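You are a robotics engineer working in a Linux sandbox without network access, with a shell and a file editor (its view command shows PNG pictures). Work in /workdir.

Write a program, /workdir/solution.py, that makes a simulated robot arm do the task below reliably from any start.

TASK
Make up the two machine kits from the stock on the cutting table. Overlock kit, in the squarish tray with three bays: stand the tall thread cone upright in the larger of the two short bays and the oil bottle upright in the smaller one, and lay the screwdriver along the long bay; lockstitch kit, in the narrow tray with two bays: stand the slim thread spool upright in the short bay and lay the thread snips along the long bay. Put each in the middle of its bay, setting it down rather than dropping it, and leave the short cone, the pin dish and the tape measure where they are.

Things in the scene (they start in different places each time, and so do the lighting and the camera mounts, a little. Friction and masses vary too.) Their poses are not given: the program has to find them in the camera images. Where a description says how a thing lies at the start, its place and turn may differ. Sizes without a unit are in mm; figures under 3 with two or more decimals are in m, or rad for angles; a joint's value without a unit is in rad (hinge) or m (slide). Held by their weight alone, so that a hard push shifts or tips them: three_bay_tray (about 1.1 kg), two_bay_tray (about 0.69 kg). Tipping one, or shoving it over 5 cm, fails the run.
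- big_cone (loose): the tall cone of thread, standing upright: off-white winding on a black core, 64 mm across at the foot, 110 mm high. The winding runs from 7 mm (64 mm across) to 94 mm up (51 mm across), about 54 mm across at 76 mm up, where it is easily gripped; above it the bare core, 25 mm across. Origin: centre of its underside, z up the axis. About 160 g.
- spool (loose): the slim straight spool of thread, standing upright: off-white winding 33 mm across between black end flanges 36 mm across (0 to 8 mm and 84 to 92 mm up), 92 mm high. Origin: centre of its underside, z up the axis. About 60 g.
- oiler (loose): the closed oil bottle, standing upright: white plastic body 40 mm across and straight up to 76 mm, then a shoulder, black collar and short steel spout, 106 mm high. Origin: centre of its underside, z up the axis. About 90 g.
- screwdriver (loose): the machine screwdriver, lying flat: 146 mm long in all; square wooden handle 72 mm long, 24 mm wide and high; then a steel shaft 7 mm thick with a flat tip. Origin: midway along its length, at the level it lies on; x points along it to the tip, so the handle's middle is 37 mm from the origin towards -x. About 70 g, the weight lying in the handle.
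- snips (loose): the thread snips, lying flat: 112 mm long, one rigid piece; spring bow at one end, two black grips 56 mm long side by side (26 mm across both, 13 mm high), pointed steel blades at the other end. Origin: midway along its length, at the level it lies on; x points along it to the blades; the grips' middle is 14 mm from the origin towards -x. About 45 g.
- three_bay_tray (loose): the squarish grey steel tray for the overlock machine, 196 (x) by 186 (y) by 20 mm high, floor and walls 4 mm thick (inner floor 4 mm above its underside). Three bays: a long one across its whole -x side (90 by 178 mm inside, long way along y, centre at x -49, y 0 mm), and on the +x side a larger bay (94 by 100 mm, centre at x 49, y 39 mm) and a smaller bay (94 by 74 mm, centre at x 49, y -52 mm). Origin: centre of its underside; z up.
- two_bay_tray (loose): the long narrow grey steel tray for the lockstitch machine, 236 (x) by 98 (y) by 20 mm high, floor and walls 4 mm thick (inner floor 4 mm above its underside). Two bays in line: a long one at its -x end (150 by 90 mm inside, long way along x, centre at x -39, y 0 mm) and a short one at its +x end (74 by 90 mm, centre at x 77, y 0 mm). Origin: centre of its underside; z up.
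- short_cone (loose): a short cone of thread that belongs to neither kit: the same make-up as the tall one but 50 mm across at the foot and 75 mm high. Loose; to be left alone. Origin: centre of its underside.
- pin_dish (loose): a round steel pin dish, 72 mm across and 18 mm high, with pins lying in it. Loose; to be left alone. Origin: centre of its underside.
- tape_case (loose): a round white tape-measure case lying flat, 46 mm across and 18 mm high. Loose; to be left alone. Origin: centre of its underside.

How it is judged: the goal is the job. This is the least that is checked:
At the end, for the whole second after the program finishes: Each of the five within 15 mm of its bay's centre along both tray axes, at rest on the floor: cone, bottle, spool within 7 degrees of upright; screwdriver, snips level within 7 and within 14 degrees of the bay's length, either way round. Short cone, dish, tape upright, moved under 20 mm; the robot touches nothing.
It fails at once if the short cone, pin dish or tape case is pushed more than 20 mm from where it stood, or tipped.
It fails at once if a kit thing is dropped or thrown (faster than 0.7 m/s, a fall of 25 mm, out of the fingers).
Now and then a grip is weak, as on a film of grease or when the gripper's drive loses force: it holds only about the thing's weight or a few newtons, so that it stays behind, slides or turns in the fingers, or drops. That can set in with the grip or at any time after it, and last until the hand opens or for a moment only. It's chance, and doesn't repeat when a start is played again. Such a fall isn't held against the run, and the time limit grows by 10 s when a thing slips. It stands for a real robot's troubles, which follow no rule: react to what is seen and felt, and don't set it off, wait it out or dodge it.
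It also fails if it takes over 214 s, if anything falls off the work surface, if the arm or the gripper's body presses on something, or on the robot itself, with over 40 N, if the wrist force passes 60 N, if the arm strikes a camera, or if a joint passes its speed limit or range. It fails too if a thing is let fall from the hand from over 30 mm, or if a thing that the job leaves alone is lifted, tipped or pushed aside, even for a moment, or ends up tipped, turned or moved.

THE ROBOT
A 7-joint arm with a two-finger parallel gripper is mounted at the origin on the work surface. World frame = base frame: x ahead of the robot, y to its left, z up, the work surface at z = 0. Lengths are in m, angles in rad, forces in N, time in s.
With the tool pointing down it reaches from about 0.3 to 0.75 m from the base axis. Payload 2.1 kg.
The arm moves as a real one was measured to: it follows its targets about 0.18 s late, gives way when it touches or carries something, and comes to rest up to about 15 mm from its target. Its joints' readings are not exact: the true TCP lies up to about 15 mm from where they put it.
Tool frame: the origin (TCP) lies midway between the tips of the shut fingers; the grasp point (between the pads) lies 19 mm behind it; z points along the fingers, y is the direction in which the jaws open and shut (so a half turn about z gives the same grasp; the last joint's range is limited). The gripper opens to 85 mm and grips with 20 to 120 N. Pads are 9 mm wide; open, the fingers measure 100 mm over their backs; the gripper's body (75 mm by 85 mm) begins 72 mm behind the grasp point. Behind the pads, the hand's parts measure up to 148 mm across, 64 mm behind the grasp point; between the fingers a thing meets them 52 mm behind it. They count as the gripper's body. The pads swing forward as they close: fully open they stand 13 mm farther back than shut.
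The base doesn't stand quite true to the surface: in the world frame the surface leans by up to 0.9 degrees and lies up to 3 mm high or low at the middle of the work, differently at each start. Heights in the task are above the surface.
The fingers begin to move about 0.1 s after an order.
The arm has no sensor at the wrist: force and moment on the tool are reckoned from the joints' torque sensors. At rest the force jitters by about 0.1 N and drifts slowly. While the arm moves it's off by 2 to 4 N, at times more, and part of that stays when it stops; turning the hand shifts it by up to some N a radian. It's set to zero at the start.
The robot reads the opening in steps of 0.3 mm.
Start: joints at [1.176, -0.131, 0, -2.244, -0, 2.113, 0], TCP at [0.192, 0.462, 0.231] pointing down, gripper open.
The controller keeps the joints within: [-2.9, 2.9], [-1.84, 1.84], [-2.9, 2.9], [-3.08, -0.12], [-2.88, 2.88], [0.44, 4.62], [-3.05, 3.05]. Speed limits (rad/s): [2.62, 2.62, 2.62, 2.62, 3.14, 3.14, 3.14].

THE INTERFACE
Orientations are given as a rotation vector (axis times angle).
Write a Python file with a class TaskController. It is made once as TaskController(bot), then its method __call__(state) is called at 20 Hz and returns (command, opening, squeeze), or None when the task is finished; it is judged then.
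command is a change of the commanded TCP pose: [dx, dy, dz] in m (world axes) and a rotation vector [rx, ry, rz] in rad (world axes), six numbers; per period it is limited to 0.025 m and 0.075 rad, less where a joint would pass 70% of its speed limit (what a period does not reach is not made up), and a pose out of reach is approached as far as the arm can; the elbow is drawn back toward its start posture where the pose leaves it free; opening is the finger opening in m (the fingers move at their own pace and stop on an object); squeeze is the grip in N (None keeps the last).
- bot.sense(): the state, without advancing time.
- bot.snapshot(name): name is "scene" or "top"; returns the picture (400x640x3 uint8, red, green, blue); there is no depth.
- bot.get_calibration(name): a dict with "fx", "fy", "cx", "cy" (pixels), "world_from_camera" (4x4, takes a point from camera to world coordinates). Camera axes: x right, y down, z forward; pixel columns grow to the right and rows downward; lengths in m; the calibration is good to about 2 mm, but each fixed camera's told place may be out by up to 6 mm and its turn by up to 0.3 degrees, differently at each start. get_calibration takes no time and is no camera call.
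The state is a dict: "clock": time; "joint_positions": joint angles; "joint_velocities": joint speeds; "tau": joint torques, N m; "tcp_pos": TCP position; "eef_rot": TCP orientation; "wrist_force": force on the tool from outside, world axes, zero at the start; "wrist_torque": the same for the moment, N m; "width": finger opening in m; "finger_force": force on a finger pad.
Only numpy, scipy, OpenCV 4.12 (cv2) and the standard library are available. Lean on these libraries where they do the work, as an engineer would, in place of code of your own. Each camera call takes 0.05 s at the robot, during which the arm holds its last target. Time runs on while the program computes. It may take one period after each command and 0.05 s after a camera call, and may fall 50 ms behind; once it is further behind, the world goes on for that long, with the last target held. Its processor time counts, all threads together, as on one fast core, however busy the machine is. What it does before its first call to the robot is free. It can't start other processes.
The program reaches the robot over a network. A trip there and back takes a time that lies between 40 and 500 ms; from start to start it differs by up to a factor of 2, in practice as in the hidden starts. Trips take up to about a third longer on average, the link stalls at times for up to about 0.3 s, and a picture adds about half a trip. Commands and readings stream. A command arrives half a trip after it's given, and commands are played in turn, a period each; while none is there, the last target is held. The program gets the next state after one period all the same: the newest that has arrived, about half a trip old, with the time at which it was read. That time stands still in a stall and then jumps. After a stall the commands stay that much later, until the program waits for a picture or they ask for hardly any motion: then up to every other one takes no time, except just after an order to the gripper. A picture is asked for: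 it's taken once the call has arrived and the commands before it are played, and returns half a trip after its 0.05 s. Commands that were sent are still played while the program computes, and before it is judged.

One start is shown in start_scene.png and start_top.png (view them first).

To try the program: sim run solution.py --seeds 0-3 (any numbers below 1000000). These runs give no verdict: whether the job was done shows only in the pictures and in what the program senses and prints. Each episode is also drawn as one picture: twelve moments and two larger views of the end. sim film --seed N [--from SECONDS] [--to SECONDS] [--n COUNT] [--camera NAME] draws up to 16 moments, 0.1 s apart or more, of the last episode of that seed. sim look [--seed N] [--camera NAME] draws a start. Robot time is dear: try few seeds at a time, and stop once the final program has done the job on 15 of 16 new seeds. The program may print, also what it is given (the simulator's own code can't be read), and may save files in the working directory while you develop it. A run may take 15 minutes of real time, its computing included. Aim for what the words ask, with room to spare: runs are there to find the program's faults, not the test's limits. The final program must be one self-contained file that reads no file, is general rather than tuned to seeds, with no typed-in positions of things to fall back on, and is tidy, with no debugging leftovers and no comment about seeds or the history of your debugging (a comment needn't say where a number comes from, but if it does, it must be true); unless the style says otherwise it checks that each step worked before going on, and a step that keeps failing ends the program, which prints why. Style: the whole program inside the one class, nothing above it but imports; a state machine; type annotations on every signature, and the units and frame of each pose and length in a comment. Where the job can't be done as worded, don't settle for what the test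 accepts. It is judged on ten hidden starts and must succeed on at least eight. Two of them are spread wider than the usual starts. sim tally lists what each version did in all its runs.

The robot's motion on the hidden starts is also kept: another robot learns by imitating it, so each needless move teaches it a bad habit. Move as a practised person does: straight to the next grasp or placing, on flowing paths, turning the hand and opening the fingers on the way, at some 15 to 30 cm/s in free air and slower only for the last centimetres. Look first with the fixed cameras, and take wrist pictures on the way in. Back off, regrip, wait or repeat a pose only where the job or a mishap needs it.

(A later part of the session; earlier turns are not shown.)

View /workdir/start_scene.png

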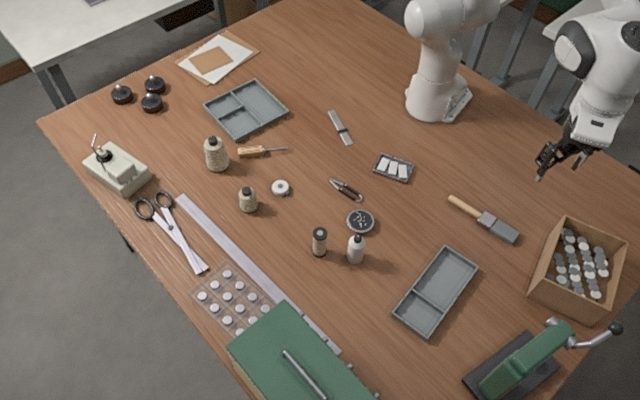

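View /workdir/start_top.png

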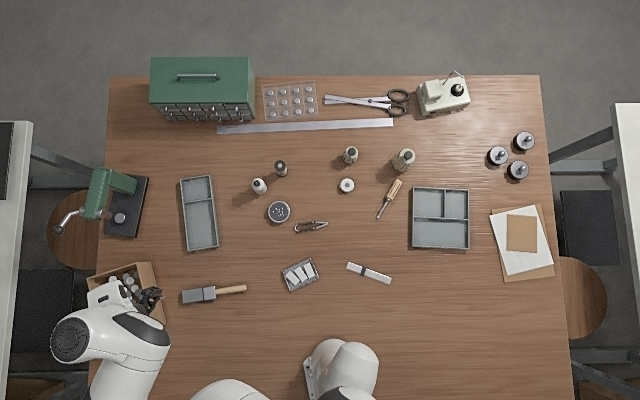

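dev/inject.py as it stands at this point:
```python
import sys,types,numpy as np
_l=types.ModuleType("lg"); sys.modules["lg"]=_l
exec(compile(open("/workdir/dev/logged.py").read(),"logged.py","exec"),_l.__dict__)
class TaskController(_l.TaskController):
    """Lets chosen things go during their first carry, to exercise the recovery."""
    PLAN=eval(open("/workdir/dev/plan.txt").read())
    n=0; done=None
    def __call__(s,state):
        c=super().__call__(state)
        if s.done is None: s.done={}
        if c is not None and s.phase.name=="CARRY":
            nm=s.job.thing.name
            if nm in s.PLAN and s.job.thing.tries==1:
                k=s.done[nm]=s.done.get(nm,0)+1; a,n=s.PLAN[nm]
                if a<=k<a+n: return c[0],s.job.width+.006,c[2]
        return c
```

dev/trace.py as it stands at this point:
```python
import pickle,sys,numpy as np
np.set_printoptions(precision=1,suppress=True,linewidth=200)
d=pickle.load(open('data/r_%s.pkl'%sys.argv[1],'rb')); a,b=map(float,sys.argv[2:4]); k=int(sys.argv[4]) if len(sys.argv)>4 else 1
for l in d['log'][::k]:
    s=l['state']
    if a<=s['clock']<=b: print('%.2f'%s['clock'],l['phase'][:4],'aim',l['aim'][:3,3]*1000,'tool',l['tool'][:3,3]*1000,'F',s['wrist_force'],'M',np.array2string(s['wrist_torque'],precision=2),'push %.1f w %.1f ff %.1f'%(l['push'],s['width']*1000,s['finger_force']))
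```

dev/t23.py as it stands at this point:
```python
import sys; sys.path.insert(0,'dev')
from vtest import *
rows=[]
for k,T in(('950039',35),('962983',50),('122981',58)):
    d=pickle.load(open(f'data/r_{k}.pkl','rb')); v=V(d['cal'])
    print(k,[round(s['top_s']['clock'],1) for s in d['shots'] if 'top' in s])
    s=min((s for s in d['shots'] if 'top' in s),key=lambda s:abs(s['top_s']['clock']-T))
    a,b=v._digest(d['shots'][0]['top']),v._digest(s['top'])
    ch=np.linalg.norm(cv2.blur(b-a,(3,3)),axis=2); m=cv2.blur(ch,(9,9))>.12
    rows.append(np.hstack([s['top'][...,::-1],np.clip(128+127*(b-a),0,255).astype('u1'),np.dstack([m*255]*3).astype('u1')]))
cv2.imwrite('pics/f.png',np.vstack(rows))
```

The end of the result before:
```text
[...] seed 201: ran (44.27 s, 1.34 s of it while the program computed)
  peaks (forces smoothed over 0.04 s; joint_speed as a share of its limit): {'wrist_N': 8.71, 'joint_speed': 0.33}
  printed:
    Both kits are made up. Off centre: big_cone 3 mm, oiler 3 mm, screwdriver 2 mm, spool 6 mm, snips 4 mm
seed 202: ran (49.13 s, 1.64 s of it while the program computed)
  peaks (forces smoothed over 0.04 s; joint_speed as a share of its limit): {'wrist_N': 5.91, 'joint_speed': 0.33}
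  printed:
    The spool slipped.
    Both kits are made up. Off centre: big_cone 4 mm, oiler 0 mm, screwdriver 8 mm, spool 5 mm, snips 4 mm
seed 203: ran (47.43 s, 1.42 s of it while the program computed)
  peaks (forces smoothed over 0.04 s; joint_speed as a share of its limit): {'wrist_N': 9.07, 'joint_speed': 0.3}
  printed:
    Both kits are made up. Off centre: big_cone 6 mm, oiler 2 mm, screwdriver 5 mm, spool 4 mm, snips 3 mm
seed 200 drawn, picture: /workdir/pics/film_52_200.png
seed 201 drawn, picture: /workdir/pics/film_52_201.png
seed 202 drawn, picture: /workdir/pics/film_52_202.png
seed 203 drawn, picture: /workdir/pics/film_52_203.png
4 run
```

```bash
cd /workdir && cat > dev/ends.py <<'E'
import sys,glob,cv2,numpy as np,os
rows=[]
for s in sys.argv[1:]:
    f=max(glob.glob(f'pics/film_*_{s}.png'),key=os.path.getmtime); im=cv2.imread(f)
    a=im[675+110:675+320,110:530]; b=im[675+70:675+390,620:1160]
    r=np.hstack([cv2.resize(a,(840,420),interpolation=cv2.INTER_CUBIC),cv2.resize(b,(709,420),interpolation=cv2.INTER_CUBIC)])
    cv2.putText(r,s,(5,25),0,.9,(0,255,255),2); rows.append(r)
cv2.imwrite('pics/f.png',np.vstack(rows))
E
python3 dev/ends.py 200 201 202 203
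```

View /workdir/pics/f.png

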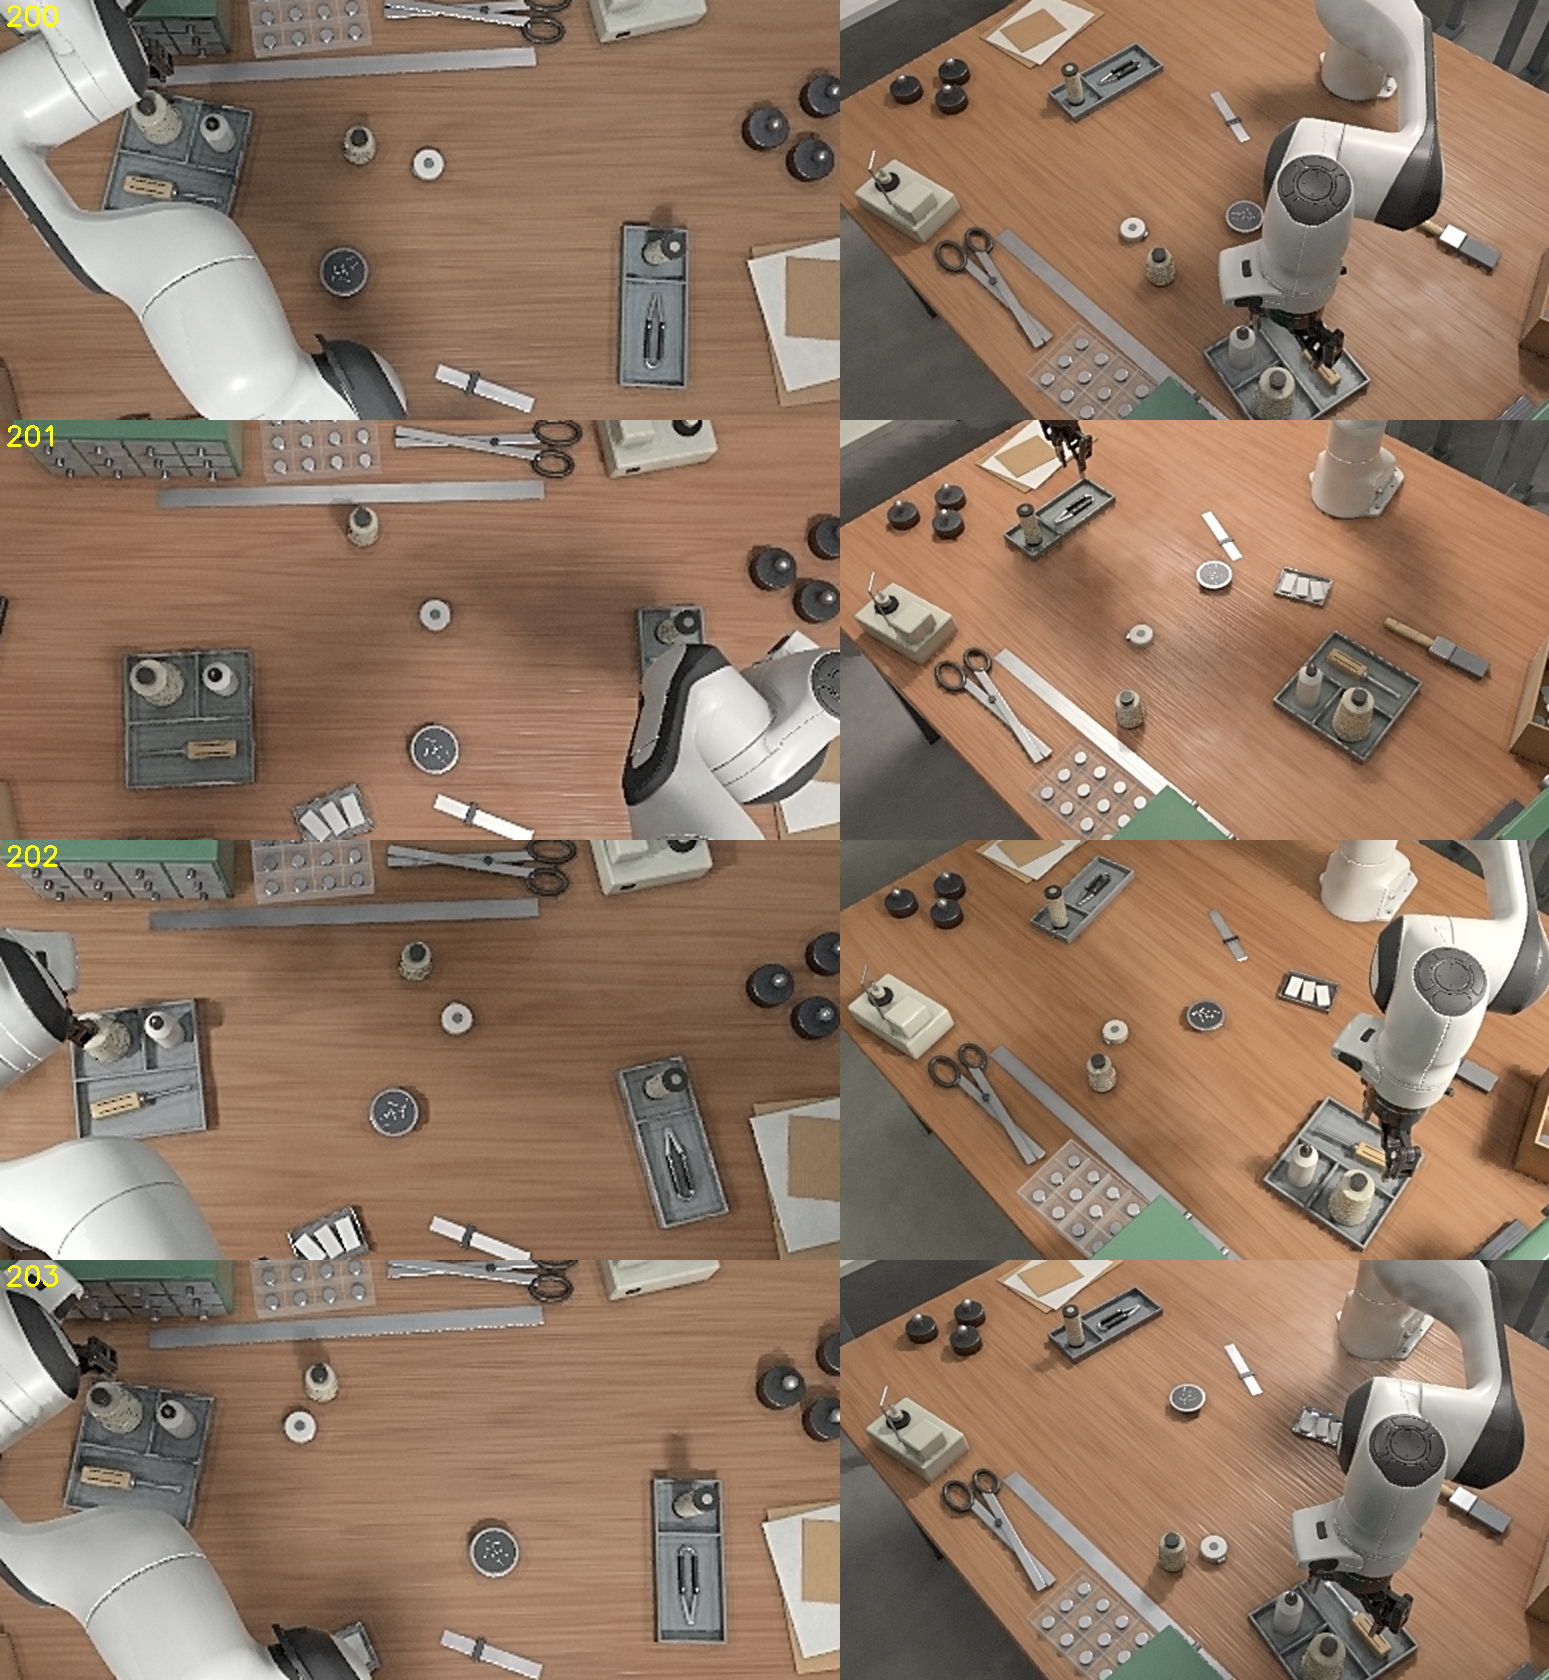

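```bash
cd /workdir && echo '{"oiler":(34,6),"screwdriver":(30,5)}' > dev/plan.txt; sim run dev/inject.py --seeds 6-7 | grep -v "look True"
```

```text
seed 6: ran (59.97 s, 2.91 s of it while the program computed)
  peaks (forces smoothed over 0.04 s; joint_speed as a share of its limit): {'wrist_N': 21.08, 'joint_speed': 0.38}
  printed:
    7.3 CARRY oiler err [-0.3  1.1  0.6] w 38.4 ff 46 push -0.0 cpu 0.04
    The oiler slipped.
    Lost the oiler.
    10.2 RELEASE oiler err [-15.   -5.7  -1.5] w -0.0 ff 8 push 18.7 cpu 0.00
    10.8 INSPECT oiler err [12.3  9.4 -3.9] w 47.1 ff 0 push -16.7 cpu 0.00
          confirm['top', 'scene'] big_cone True 0.85 [  40.1 -464.5] up 1.0 [584.8 -69.5]
          confirm['scene'] oiler False 0.33 [-0.1 -0.8] up 1.0 [578.  305.3]
    12.4 SEARCH oiler err [ 0.6  2.4 -1.8] w 69.9 ff 0 push -1.1 cpu 0.06
          confirm('top', 'scene') big_cone True 0.85 [  39.4 -464. ] up 1.0 [584.8 -69.4]
          confirm('top', 'scene') spool True 0.84 [  6.5 379. ] up 1.0 [638.5 144.4]
          confirm('top', 'scene') oiler True 0.55 [-18.9  -4. ] up 1.0 [559.2 303.4]
          confirm('top', 'scene') screwdriver True 0.66 [  48.  -165.1] yaw 7.2 [518.6 197.5]
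          confirm('top', 'scene') snips True 0.63 [-38.9 301. ] yaw 56.7 [469.2  85.3]
    18.2 CARRY snips err [-1.7 -0.5  2.8] w 23.5 ff 46 push -1.7 cpu 0.04
    20.9 RELEASE snips err [-0.5  0.1 -3.3] w 23.5 ff 46 push 4.6 cpu 0.00
          confirm[] snips False 0.63 [-0.1 -0. ] yaw -0.0 [ 473.7 -218.3]
    24.3 CARRY big_cone err [-1.9  1.2  1.5] w 52.2 ff 50 push 0.4 cpu 0.05
    28.0 RELEASE big_cone err [-0.6 -0.6 -4.2] w 52.2 ff 51 push 5.1 cpu 0.00
    31.5 CARRY screwdriver err [-1.1  0.   3.1] w 21.8 ff 47 push -0.9 cpu 0.11
    The screwdriver slipped.
    Lost the screwdriver.
    33.8 RELEASE screwdriver err [ 1.  3. 31.] w 0.0 ff 0 push 2.2 cpu 0.00
    34.3 INSPECT screwdriver err [-0.9 -0.4 -2.2] w 32.2 ff 0 push -1.0 cpu 0.00
          confirm['scene'] big_cone True 0.61 [ 4. -0.] up 1.0 [590.5 395.8]
          confirm['scene'] oiler True 0.38 [-18.9  -4. ] up 1.0 [559.3 303.2]
          confirm['top', 'scene'] screwdriver False 0.07 [  48.  -165.1] yaw 7.2 [518.6 197.3]
    35.0 SEARCH screwdriver err [-0.1  1.  -3.8] w 48.1 ff 0 push -2.1 cpu 0.12
          confirm('top', 'scene') big_cone True 0.69 [4.2 0. ] up 1.0 [590.7 395.5]
          confirm('top', 'scene') spool True 0.83 [  6.7 378.8] up 1.0 [638.5 144.3]
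          confirm('top', 'scene') oiler True 0.65 [-18.8  -3.8] up 1.0 [559.3 303.1]
          confirm('top', 'scene') screwdriver False 0.09 [  48.3 -164.8] yaw 7.3 [518.7 197.3]
          confirm('top', 'scene') snips True 0.61 [ 2.4 -1. ] yaw -1.1 [ 476.1 -219.6]
          refind screwdriver True 0.67 [  50.  -149.6] yaw 115.3 [521.7 212.3]
    41.3 CARRY screwdriver err [-0.6 -0.   3.4] w 22.5 ff 44 push -1.0 cpu 0.04
    43.6 RELEASE screwdriver err [ 0.6  1.4 -5.1] w 22.5 ff 44 push 2.7 cpu 0.00
          confirm[] screwdriver False 0.67 [0.1 0.1] yaw 90.0 [485.4 365.8]
    47.2 CARRY oiler err [-1.1 -0.1  0.9] w 38.4 ff 46 push -0.9 cpu 0.04
    49.6 RELEASE oiler err [ 0.3  1.  -4.9] w 38.4 ff 46 push 3.0 cpu 0.00
    53.0 CARRY spool err [-1.   0.   2.4] w 34.3 ff 45 push -1.0 cpu 0.07
    56.3 RELEASE spool err [-1.4 -1.6 -2. ] w 35.3 ff 13 push 3.4 cpu 0.00
    56.6 INSPECT spool err [-1. -1. -1.] w 46.0 ff 0 push 3.2 cpu 0.03
          confirm['top', 'scene'] big_cone True 0.68 [4.3 0. ] up 1.0 [590.5 395.7]
          confirm['top', 'scene'] oiler True 0.70 [-0.2 -0.1] up 1.0 [577.9 305.3]
          confirm['top', 'scene'] screwdriver True 0.57 [-1.2 -0.3] yaw 93.4 [483.9 365.8]
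          confirm['scene'] spool True 0.61 [0.9 3.4] up 1.0 [ 590.4 -228.3]
          confirm['scene'] snips True 0.71 [ 2.3 -1.2] yaw -1.1 [ 476.  -219.9]
    Both kits are made up. Off centre: big_cone 4 mm, oiler 0 mm, screwdriver 1 mm, spool 4 mm, snips 3 mm
    58.4 DONE spool err [ 2.  -0.6 -1.3] w 66.1 ff 0 push -1.6 cpu 0.13
    id 962983 joints [ 0.3  2.9  7.1 -2.8 24.7 -0.5 -0. ]
seed 7: ran (49.12 s, 3.52 s of it while the program computed)
  peaks (forces smoothed over 0.04 s; joint_speed as a share of its limit): {'wrist_N': 9.63, 'joint_speed': 0.55}
  printed:
    6.9 CARRY spool err [-1.1  0.6  1. ] w 34.3 ff 45 push 0.3 cpu 0.04
    9.1 RELEASE spool err [-1.7  0.9 -5.6] w 34.3 ff 45 push 2.3 cpu 0.00
    Bad grip on the snips: 26 mm, 5 N.
    15.4 CARRY snips err [-1.6 -0.5 -1.5] w 23.2 ff 46 push -1.1 cpu 0.05
    The snips slipped.
    18.5 RELEASE snips err [-1.  -0.9 -2.9] w 22.5 ff 50 push 4.6 cpu 0.00
    18.9 INSPECT snips err [-1.5 -1.  -2.8] w 36.0 ff 0 push 3.0 cpu 0.03
          confirm['top', 'scene'] big_cone True 0.81 [117.2 252.1] up 1.0 [634.9 -33. ]
          confirm['top', 'scene'] oiler True 0.77 [ 94.7 441.8] up 1.0 [631.9  68.2]
          confirm['top', 'scene'] screwdriver True 0.64 [ 70.3 221.4] yaw -99.4 [479.3 -73.5]
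          confirm['scene'] spool True 0.65 [ 1.7 -0.3] up 1.0 [496.4 364.7]
          confirm['scene'] snips True 0.44 [-7.1  0.2] yaw -177.7 [374.8 336.8]
    24.2 CARRY oiler err [-1.1  1.3  0.8] w 38.4 ff 46 push -2.1 cpu 0.08
    The oiler slipped.
    Lost the oiler.
    26.9 RELEASE oiler err [ 1.6  2.7 47.5] w 0.0 ff 0 push -0.6 cpu 0.00
    27.6 INSPECT oiler err [-0.8 -2.3 -4.7] w 49.8 ff 0 push -1.2 cpu 0.00
          confirm['top', 'scene'] big_cone True 0.80 [117.3 252.4] up 1.0 [635.2 -33.7]
          confirm['top', 'scene'] oiler False 0.10 [ 94.6 442.3] up 1.0 [632.   67.6]
    28.4 SEARCH oiler err [ 1.4 -1.1 -4.1] w 69.9 ff 0 push 0.3 cpu 0.05
          confirm('top', 'scene') big_cone True 0.80 [117.3 252.6] up 1.0 [635.3 -33.7]
          confirm('top', 'scene') spool True 0.55 [2.6 0.8] up 1.0 [497.1 365.1]
          confirm('top', 'scene') oiler False 0.11 [ 94.6 442.4] up 1.0 [632.1  67.6]
          confirm('top', 'scene') screwdriver True 0.47 [ 65.  228.4] yaw -109.3 [475.8 -66.7]
          confirm('top', 'scene') snips True 0.50 [5.9 0.8] yaw -178.6 [387.3 339.8]
          refind oiler True 0.74 [-50.8 253.4] up 0.0 [452.8 -89.7]
    34.6 CARRY oiler err [-2.8 -1.   0.9] w 37.7 ff 46 push -0.7 cpu 0.04
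    38.4 RELEASE oiler err [-4.2  4.9 -2.3] w 37.7 ff 46 push 10.3 cpu 0.00
          look False  step [0. 0. 0.]
    38.8 INSPECT oiler err [ 1.1 -1.5 -2.8] w 52.2 ff 0 push 6.5 cpu 0.01
          confirm['top', 'scene'] big_cone True 0.80 [117.  251.8] up 1.0 [634.9 -33.5]
          confirm['scene'] oiler False 0.16 [-0.  -0.1] up 1.0 [ 453.9 -347.4]
    40.6 SEARCH oiler err [ 0.7 -1.4  2.2] w 56.1 ff 0 push -1.1 cpu 0.06
          confirm('top', 'scene') big_cone True 0.80 [117.1 251.7] up 1.0 [635.  -33.5]
          confirm('top', 'scene') spool True 0.57 [2.5 0.8] up 1.0 [497.1 365.2]
          confirm('top', 'scene') oiler False 0.15 [ 0.1 -0.2] up 1.0 [ 453.9 -347.4]
          confirm('top', 'scene') screwdriver True 0.64 [ 65.8 228.5] yaw -109.5 [476.4 -65.8]
          confirm('top', 'scene') snips True 0.50 [5.8 0.9] yaw -178.6 [387.3 340. ]
          refind oiler False 0.25 [ 0.1 -0.1] up 1.0 [ 453.9 -347.4]
          confirm('top', 'scene') big_cone True 0.81 [116.9 251.9] up 1.0 [635.  -33.5]
          confirm('top', 'scene') spool True 0.57 [2.4 0.8] up 1.0 [497.2 365.2]
          confirm('top', 'scene') oiler False 0.16 [ 0.1 -0. ] up 1.0 [ 453.9 -347.4]
          confirm('top', 'scene') screwdriver True 0.65 [ 65.7 228.7] yaw -109.5 [476.5 -65.7]
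          confirm('top', 'scene') snips True 0.49 [5.3 0.8] yaw -178.5 [387.1 339.8]
          refind oiler False 0.26 [ 0.1 -0. ] up 1.0 [ 453.9 -347.4]
    Giving up: can't find the oiler again.
    47.0 FAILED oiler err [-0.2  0.6  2.7] w 56.1 ff 0 push 0.5 cpu 0.63
    id 761176 joints [-0.3  2.1  5.8 -5.4 24.2 -1.3 -0. ]
seed 6 drawn, picture: /workdir/pics/film_54_6.png
seed 7 drawn, picture: /workdir/pics/film_54_7.png
2 run
```

View /workdir/pics/film_54_7.png

```bash
cd /workdir && export OPENBLAS_NUM_THREADS=1; python3 dev/trace.py 761176 33 39.5 3;  python3 dev/trace.py 962983 8.6 11.2 2
```

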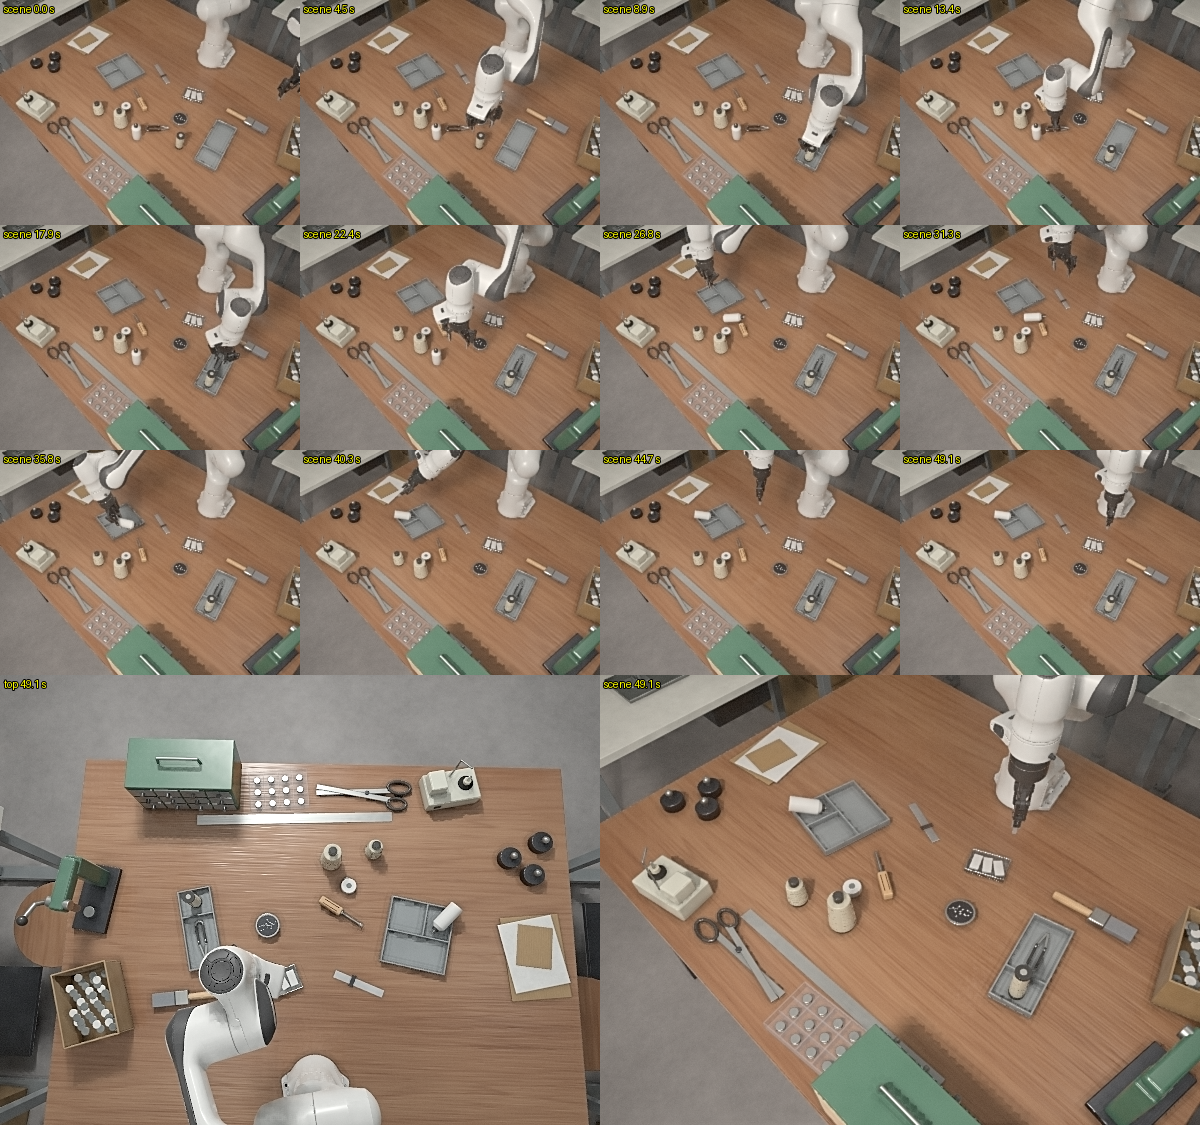

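```text
33.13 REAC aim [ 482.8 -125.2   34. ] tool [ 464.3 -120.3  110.7] F [-2.2 -3.7  0.3] M [-0.91 -0.3   0.07] push -1.5 w 56.1 ff 0.0
33.28 REAC aim [ 482.8 -125.2   22.4] tool [ 479.5 -124.6   84.5] F [ 0.8 -3.6  1.4] M [-0.89 -0.63 -0.03] push 0.2 w 56.1 ff 0.0
33.42 REAC aim [ 482.8 -125.2   15.1] tool [ 481.1 -129.1   52.7] F [-0.2 -4.4 -1.1] M [-1.16 -0.65  0.  ] push -2.5 w 56.1 ff 0.0
33.58 REAC aim [ 482.8 -125.2   10.3] tool [ 477.9 -130.5   27.3] F [-1.5 -4.8 -3. ] M [-1.39 -0.54  0.07] push -3.7 w 56.1 ff 0.0
33.73 REAC aim [ 482.8 -125.2   10.3] tool [ 479.8 -128.    17. ] F [-1.7 -5.  -1.3] M [-1.34 -0.49  0.06] push -1.2 w 56.1 ff 0.0
33.88 CARR aim [ 483.4 -125.    12.8] tool [ 486.2 -124.1   10.1] F [-2.2 -6.  -0.4] M [-1.39 -0.42  0.1 ] push -0.7 w 56.1 ff 0.0
34.76 CARR aim [ 483.4 -125.    27.9] tool [ 486.2 -124.1   10. ] F [-2.  -4.8 -1. ] M [-1.33 -0.42  0.11] push -1.1 w 37.7 ff 45.7
34.91 CARR aim [ 483.3 -125.3   53.1] tool [ 486.2 -124.1   10.1] F [-2.1 -4.9 -1.1] M [-1.34 -0.4   0.13] push -0.8 w 37.7 ff 45.7
35.06 CARR aim [ 481.8 -140.8   75.5] tool [ 486.4 -123.9   10.8] F [-1.1 -5.2 -2.9] M [-1.53 -0.63  0.01] push -1.1 w 37.7 ff 45.7
35.21 CARR aim [ 479.3 -165.2   89.8] tool [ 484.5 -123.1   21. ] F [-2.  -5.3 -5. ] M [-1.71 -0.62  0.07] push -3.3 w 37.7 ff 45.7
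35.36 CARR aim [ 476.9 -189.6   99. ] tool [ 483.  -125.    42.7] F [-1.7 -4.7 -3.4] M [-1.46 -0.55  0.06] push -2.2 w 37.7 ff 45.7
35.51 CARR aim [ 474.5 -213.9  105.6] tool [ 482.  -139.1   64.9] F [-1.6 -3.3 -3.4] M [-1.24 -0.49  0.01] push -2.7 w 37.7 ff 45.7
35.66 CARR aim [ 472.1 -238.2  110.3] tool [ 483.5 -163.2   86.4] F [-1.4 -3.  -2. ] M [-1.01 -0.32 -0.03] push -0.9 w 37.7 ff 45.7
35.81 CARR aim [ 469.6 -262.4  113.3] tool [ 481.1 -188.5  102.1] F [-1.2 -3.  -1.4] M [-0.76 -0.2  -0.09] push -0.5 w 37.7 ff 45.7
35.96 CARR aim [ 467.6 -282.7  114.3] tool [ 476.5 -214.4  109. ] F [-1.3 -2.1 -2.2] M [-0.45 -0.02 -0.11] push 1.2 w 37.7 ff 45.7
36.10 CARR aim [ 466.4 -294.8  114.3] tool [ 472.3 -238.   111.6] F [-0.7 -2.7 -0.8] M [-0.29 -0.01 -0.18] push 2.8 w 37.7 ff 45.7
36.26 CARR aim [ 465.3 -305.6  113.7] tool [ 468.4 -264.3  113.5] F [-3.1 -2.1  0. ] M [-0.01  0.3  -0.23] push 3.9 w 37.7 ff 45.7
36.41 CARR aim [ 464.5 -313.7  112.8] tool [ 465.7 -283.7  113.7] F [-3.7 -1.8 -1.1] M [ 0.21  0.51 -0.29] push 2.8 w 37.7 ff 45.7
36.56 CARR aim [ 463.8 -321.1  111.6] tool [ 464.6 -295.5  112.2] F [-3.1 -2.  -0.5] M [ 0.31  0.46 -0.32] push 1.9 w 37.7 ff 45.7
36.70 CARR aim [ 463.2 -327.1  110.4] tool [ 465.7 -305.4  112.2] F [-2.5 -1.6 -0.3] M [ 0.43  0.47 -0.27] push 1.2 w 37.7 ff 45.7
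36.86 CARR aim [ 462.6 -333.2  108.6] tool [ 465.2 -313.   110.2] F [-3.8 -1.6 -0.4] M [ 0.54  0.61 -0.38] push 1.0 w 37.7 ff 45.7
37.01 CARR aim [ 461.8 -340.6  105.7] tool [ 462.7 -320.1  108.1] F [-3.6 -1.3  0.1] M [ 0.58  0.58 -0.35] push 0.9 w 37.7 ff 45.7
37.16 CARR aim [ 461.1 -347.9  101.2] tool [ 460.3 -326.8  106.2] F [-1.4 -1.9 -0.4] M [ 0.64  0.49 -0.24] push -0.2 w 37.7 ff 45.7
37.31 CARR aim [ 460.4 -355.    93.7] tool [ 460.  -330.7  104. ] F [-1.8 -2.3  0.5] M [ 0.61  0.46 -0.33] push -0.0 w 37.7 ff 45.7
37.46 CARR aim [ 460.2 -357.4   77.3] tool [ 458.6 -337.   100.5] F [-3.1 -0.9  1.5] M [ 0.67  0.46 -0.3 ] push 1.8 w 37.7 ff 45.7
37.61 CARR aim [ 460.2 -357.4   66.6] tool [ 457.2 -344.3   95.7] F [-2.2 -1.4 -0.3] M [ 0.82  0.59 -0.28] push -0.2 w 37.7 ff 45.7
37.76 CARR aim [ 460.2 -357.4   59.7] tool [ 456.7 -352.    88.1] F [-2.9 -0.8 -0.6] M [ 0.9   0.7  -0.29] push -0.7 w 37.7 ff 45.7
37.91 CARR aim [ 460.2 -357.4   55.3] tool [ 456.6 -354.9   74.5] F [-2.6 -2.  -1.2] M [ 0.92  0.71 -0.37] push -0.8 w 37.7 ff 45.7
38.05 CARR aim [ 460.2 -357.4   52.3] tool [ 461.4 -359.1   71.4] F [-5.  -0.5  7.4] M [-0.14  0.3  -0.51] push 7.0 w 37.7 ff 45.8
38.21 CARR aim [ 460.2 -357.4   59.5] tool [ 463.4 -360.8   71.1] F [-5.7  0.3  8.8] M [-0.25  0.24 -0.51] push 8.2 w 37.7 ff 45.7
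38.36 RELE aim [ 460.2 -357.4   68.3] tool [ 464.4 -362.3   70.6] F [-6.1  0.3 10.7] M [-0.53  0.1  -0.55] push 10.3 w 37.7 ff 45.7
38.88 INSP aim [ 460.2 -357.4   78.4] tool [ 457.4 -354.1   69.6] F [-2.  -2.2  2.5] M [ 0.56  0.32 -0.36] push 2.7 w 56.1 ff 0.0
39.02 INSP aim [ 460.2 -357.4  102.3] tool [ 456.4 -353.2   68.5] F [-1.3 -1.6  2. ] M [ 0.63  0.34 -0.27] push 2.3 w 56.1 ff 0.0
39.17 INSP aim [ 460.2 -357.4  136. ] tool [ 456.2 -352.7   68.5] F [-1.4 -1.9  1.9] M [ 0.62  0.34 -0.28] push 2.2 w 56.1 ff 0.0
39.33 INSP aim [ 460.2 -357.4  160. ] tool [ 456.4 -353.5   74.2] F [-3.  -1.2 -1. ] M [ 0.84  0.65 -0.34] push -7.5 w 56.1 ff 0.0
39.48 INSP aim [ 460.2 -357.4  175.5] tool [ 457.1 -355.4   93.3] F [-3.5 -2.1 -1. ] M [ 0.8   0.68 -0.44] push -9.4 w 56.1 ff 0.0
8.67 CARR aim [581.9 242.3 133.9] tool [589.9 127.6 162.8] F [-1.1 -0.5 -0.9] M [-0.    0.2  -0.21] push 1.6 w 38.4 ff 45.3
8.77 CARR aim [580.3 266.4 122.1] tool [587.4 157.  158.1] F [-0.3 -0.8 -0.2] M [-0.22  0.03 -0.09] push 2.1 w 38.4 ff 45.3
8.87 CARR aim [579. 287. 108.] tool [585.4 184.6 152. ] F [-0.6 -2.4  0.1] M [-0.51  0.05 -0.23] push 2.3 w 38.4 ff 45.3
8.97 CARR aim [578.2 299.7  94.1] tool [583.9 210.6 144.6] F [ 0.6 -0.2 -0. ] M [-0.14 -0.09  0.07] push 1.7 w 38.4 ff 45.3
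9.07 CARR aim [577.8 304.8  81.2] tool [582.5 235.4 135.8] F [ 0.7 -0.8 -0.6] M [-0.17 -0.09  0.05] push 1.3 w 38.4 ff 45.3
9.17 CARR aim [577.8 305.   70.8] tool [581.1 259.5 125. ] F [-1.5 -1.7 -0.3] M [-0.28  0.27 -0.42] push 0.7 w 38.4 ff 45.3
9.27 CARR aim [577.8 305.   65.5] tool [579.  281.2 112. ] F [ 0.7 -2.9  0.9] M [-0.57 -0.1  -0.09] push 0.9 w 44.3 ff 0.0
9.37 CARR aim [577.8 305.   63.2] tool [576.7 297.6  98.1] F [ 0.2 -1.7  0.3] M [-0.33  0.04 -0.1 ] push 1.0 w 44.3 ff 0.0
9.47 CARR aim [577.8 305.   59.8] tool [575.4 307.4  89. ] F [-0.8 -1.3  7.9] M [-0.04  0.5  -0.13] push 5.4 w 44.3 ff 3.1
9.57 CARR aim [577.8 305.   56.4] tool [576.9 311.9  90.7] F [-1.5 -1.3 18. ] M [ 0.09  0.75 -0.02] push 15.6 w 34.9 ff 7.5
9.67 CARR aim [577.8 305.   52.9] tool [579.9 313.7  92.7] F [-0.2 -1.1 18.3] M [ 0.2   0.21 -0.05] push 17.6 w 19.7 ff 10.5
9.77 CARR aim [577.8 305.   53. ] tool [584.9 315.1  94.4] F [ 1.6 -1.  15.5] M [ 0.07 -0.68 -0.14] push 17.6 w 5.2 ff 11.1
9.87 CARR aim [577.8 305.   60.6] tool [588.1 313.7  93.7] F [ 1.9  0.1 17.1] M [ 0.25 -0.84 -0.18] push 17.1 w 0.0 ff 7.7
9.97 CARR aim [577.8 305.   73.8] tool [591.  312.5  93.1] F [ 2.5  0.9 18.4] M [ 0.44 -1.05 -0.18] push 18.2 w -0.0 ff 8.4
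10.07 CARR aim [577.8 305.   86.3] tool [592.7 311.4  92.8] F [ 2.9  2.  19.1] M [ 0.54 -1.21 -0.1 ] push 19.3 w -0.0 ff 8.6
10.17 RELE aim [577.8 305.   91.4] tool [592.8 310.7  92.8] F [ 2.8  1.8 18.5] M [ 0.45 -1.21 -0.12] push 18.7 w -0.0 ff 8.3
10.27 RELE aim [577.8 305.   91.4] tool [589.  308.7  94.1] F [ 2.9  0.8 12. ] M [ 0.27 -0.8   0.14] push 13.3 w -0.0 ff 5.6
10.37 RELE aim [577.8 305.   91.4] tool [580.5 304.2  95.6] F [ 0.3 -0.3  6.1] M [-0.07 -0.09 -0.03] push 2.4 w -0.0 ff 2.7
10.47 RELE aim [577.8 305.   91.4] tool [571.8 299.4  96.2] F [-0.1  0.1  1.1] M [0.   0.03 0.06] push -12.2 w 2.4 ff 0.4
10.57 RELE aim [577.8 305.   91.4] tool [567.3 296.4  95.7] F [ 0.1 -0.2  1.9] M [-0.16 -0.07  0.05] push -15.0 w 17.3 ff 0.4
10.67 RELE aim [577.8 305.   91.4] tool [565.7 295.4  95.3] F [-0.4  0.3  1.1] M [-0.09 -0.02 -0.03] push -16.3 w 32.2 ff 0.0
10.77 INSP aim [577.8 305.   93.6] tool [565.5 295.6  95.3] F [-0.9  0.2  1.1] M [-0.11  0.03 -0.12] push -16.7 w 47.1 ff 0.0
10.87 INSP aim [577.8 305.  101.4] tool [565.5 295.8  95.3] F [-0.7  0.2  1.1] M [-0.12  0.03 -0.1 ] push -17.2 w 62.3 ff 0.0
10.97 INSP aim [577.8 305.  115.9] tool [566.6 296.5  95.6] F [-1.6 -0.4  0.4] M [-0.09  0.18 -0.3 ] push -17.3 w 69.9 ff 0.0
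11.07 INSP aim [577.8 305.  135.9] tool [568.4 297.5  96.1] F [-2.  -0.9  0.6] M [-0.18  0.24 -0.4 ] push -17.5 w 69.9 ff 0.0
11.17 INSP aim [577.8 305.  153.1] tool [569.9 298.3  96.8] F [-1.8 -1.1  0. ] M [-0.19  0.23 -0.36] push -13.9 w 69.9 ff 0.0
```

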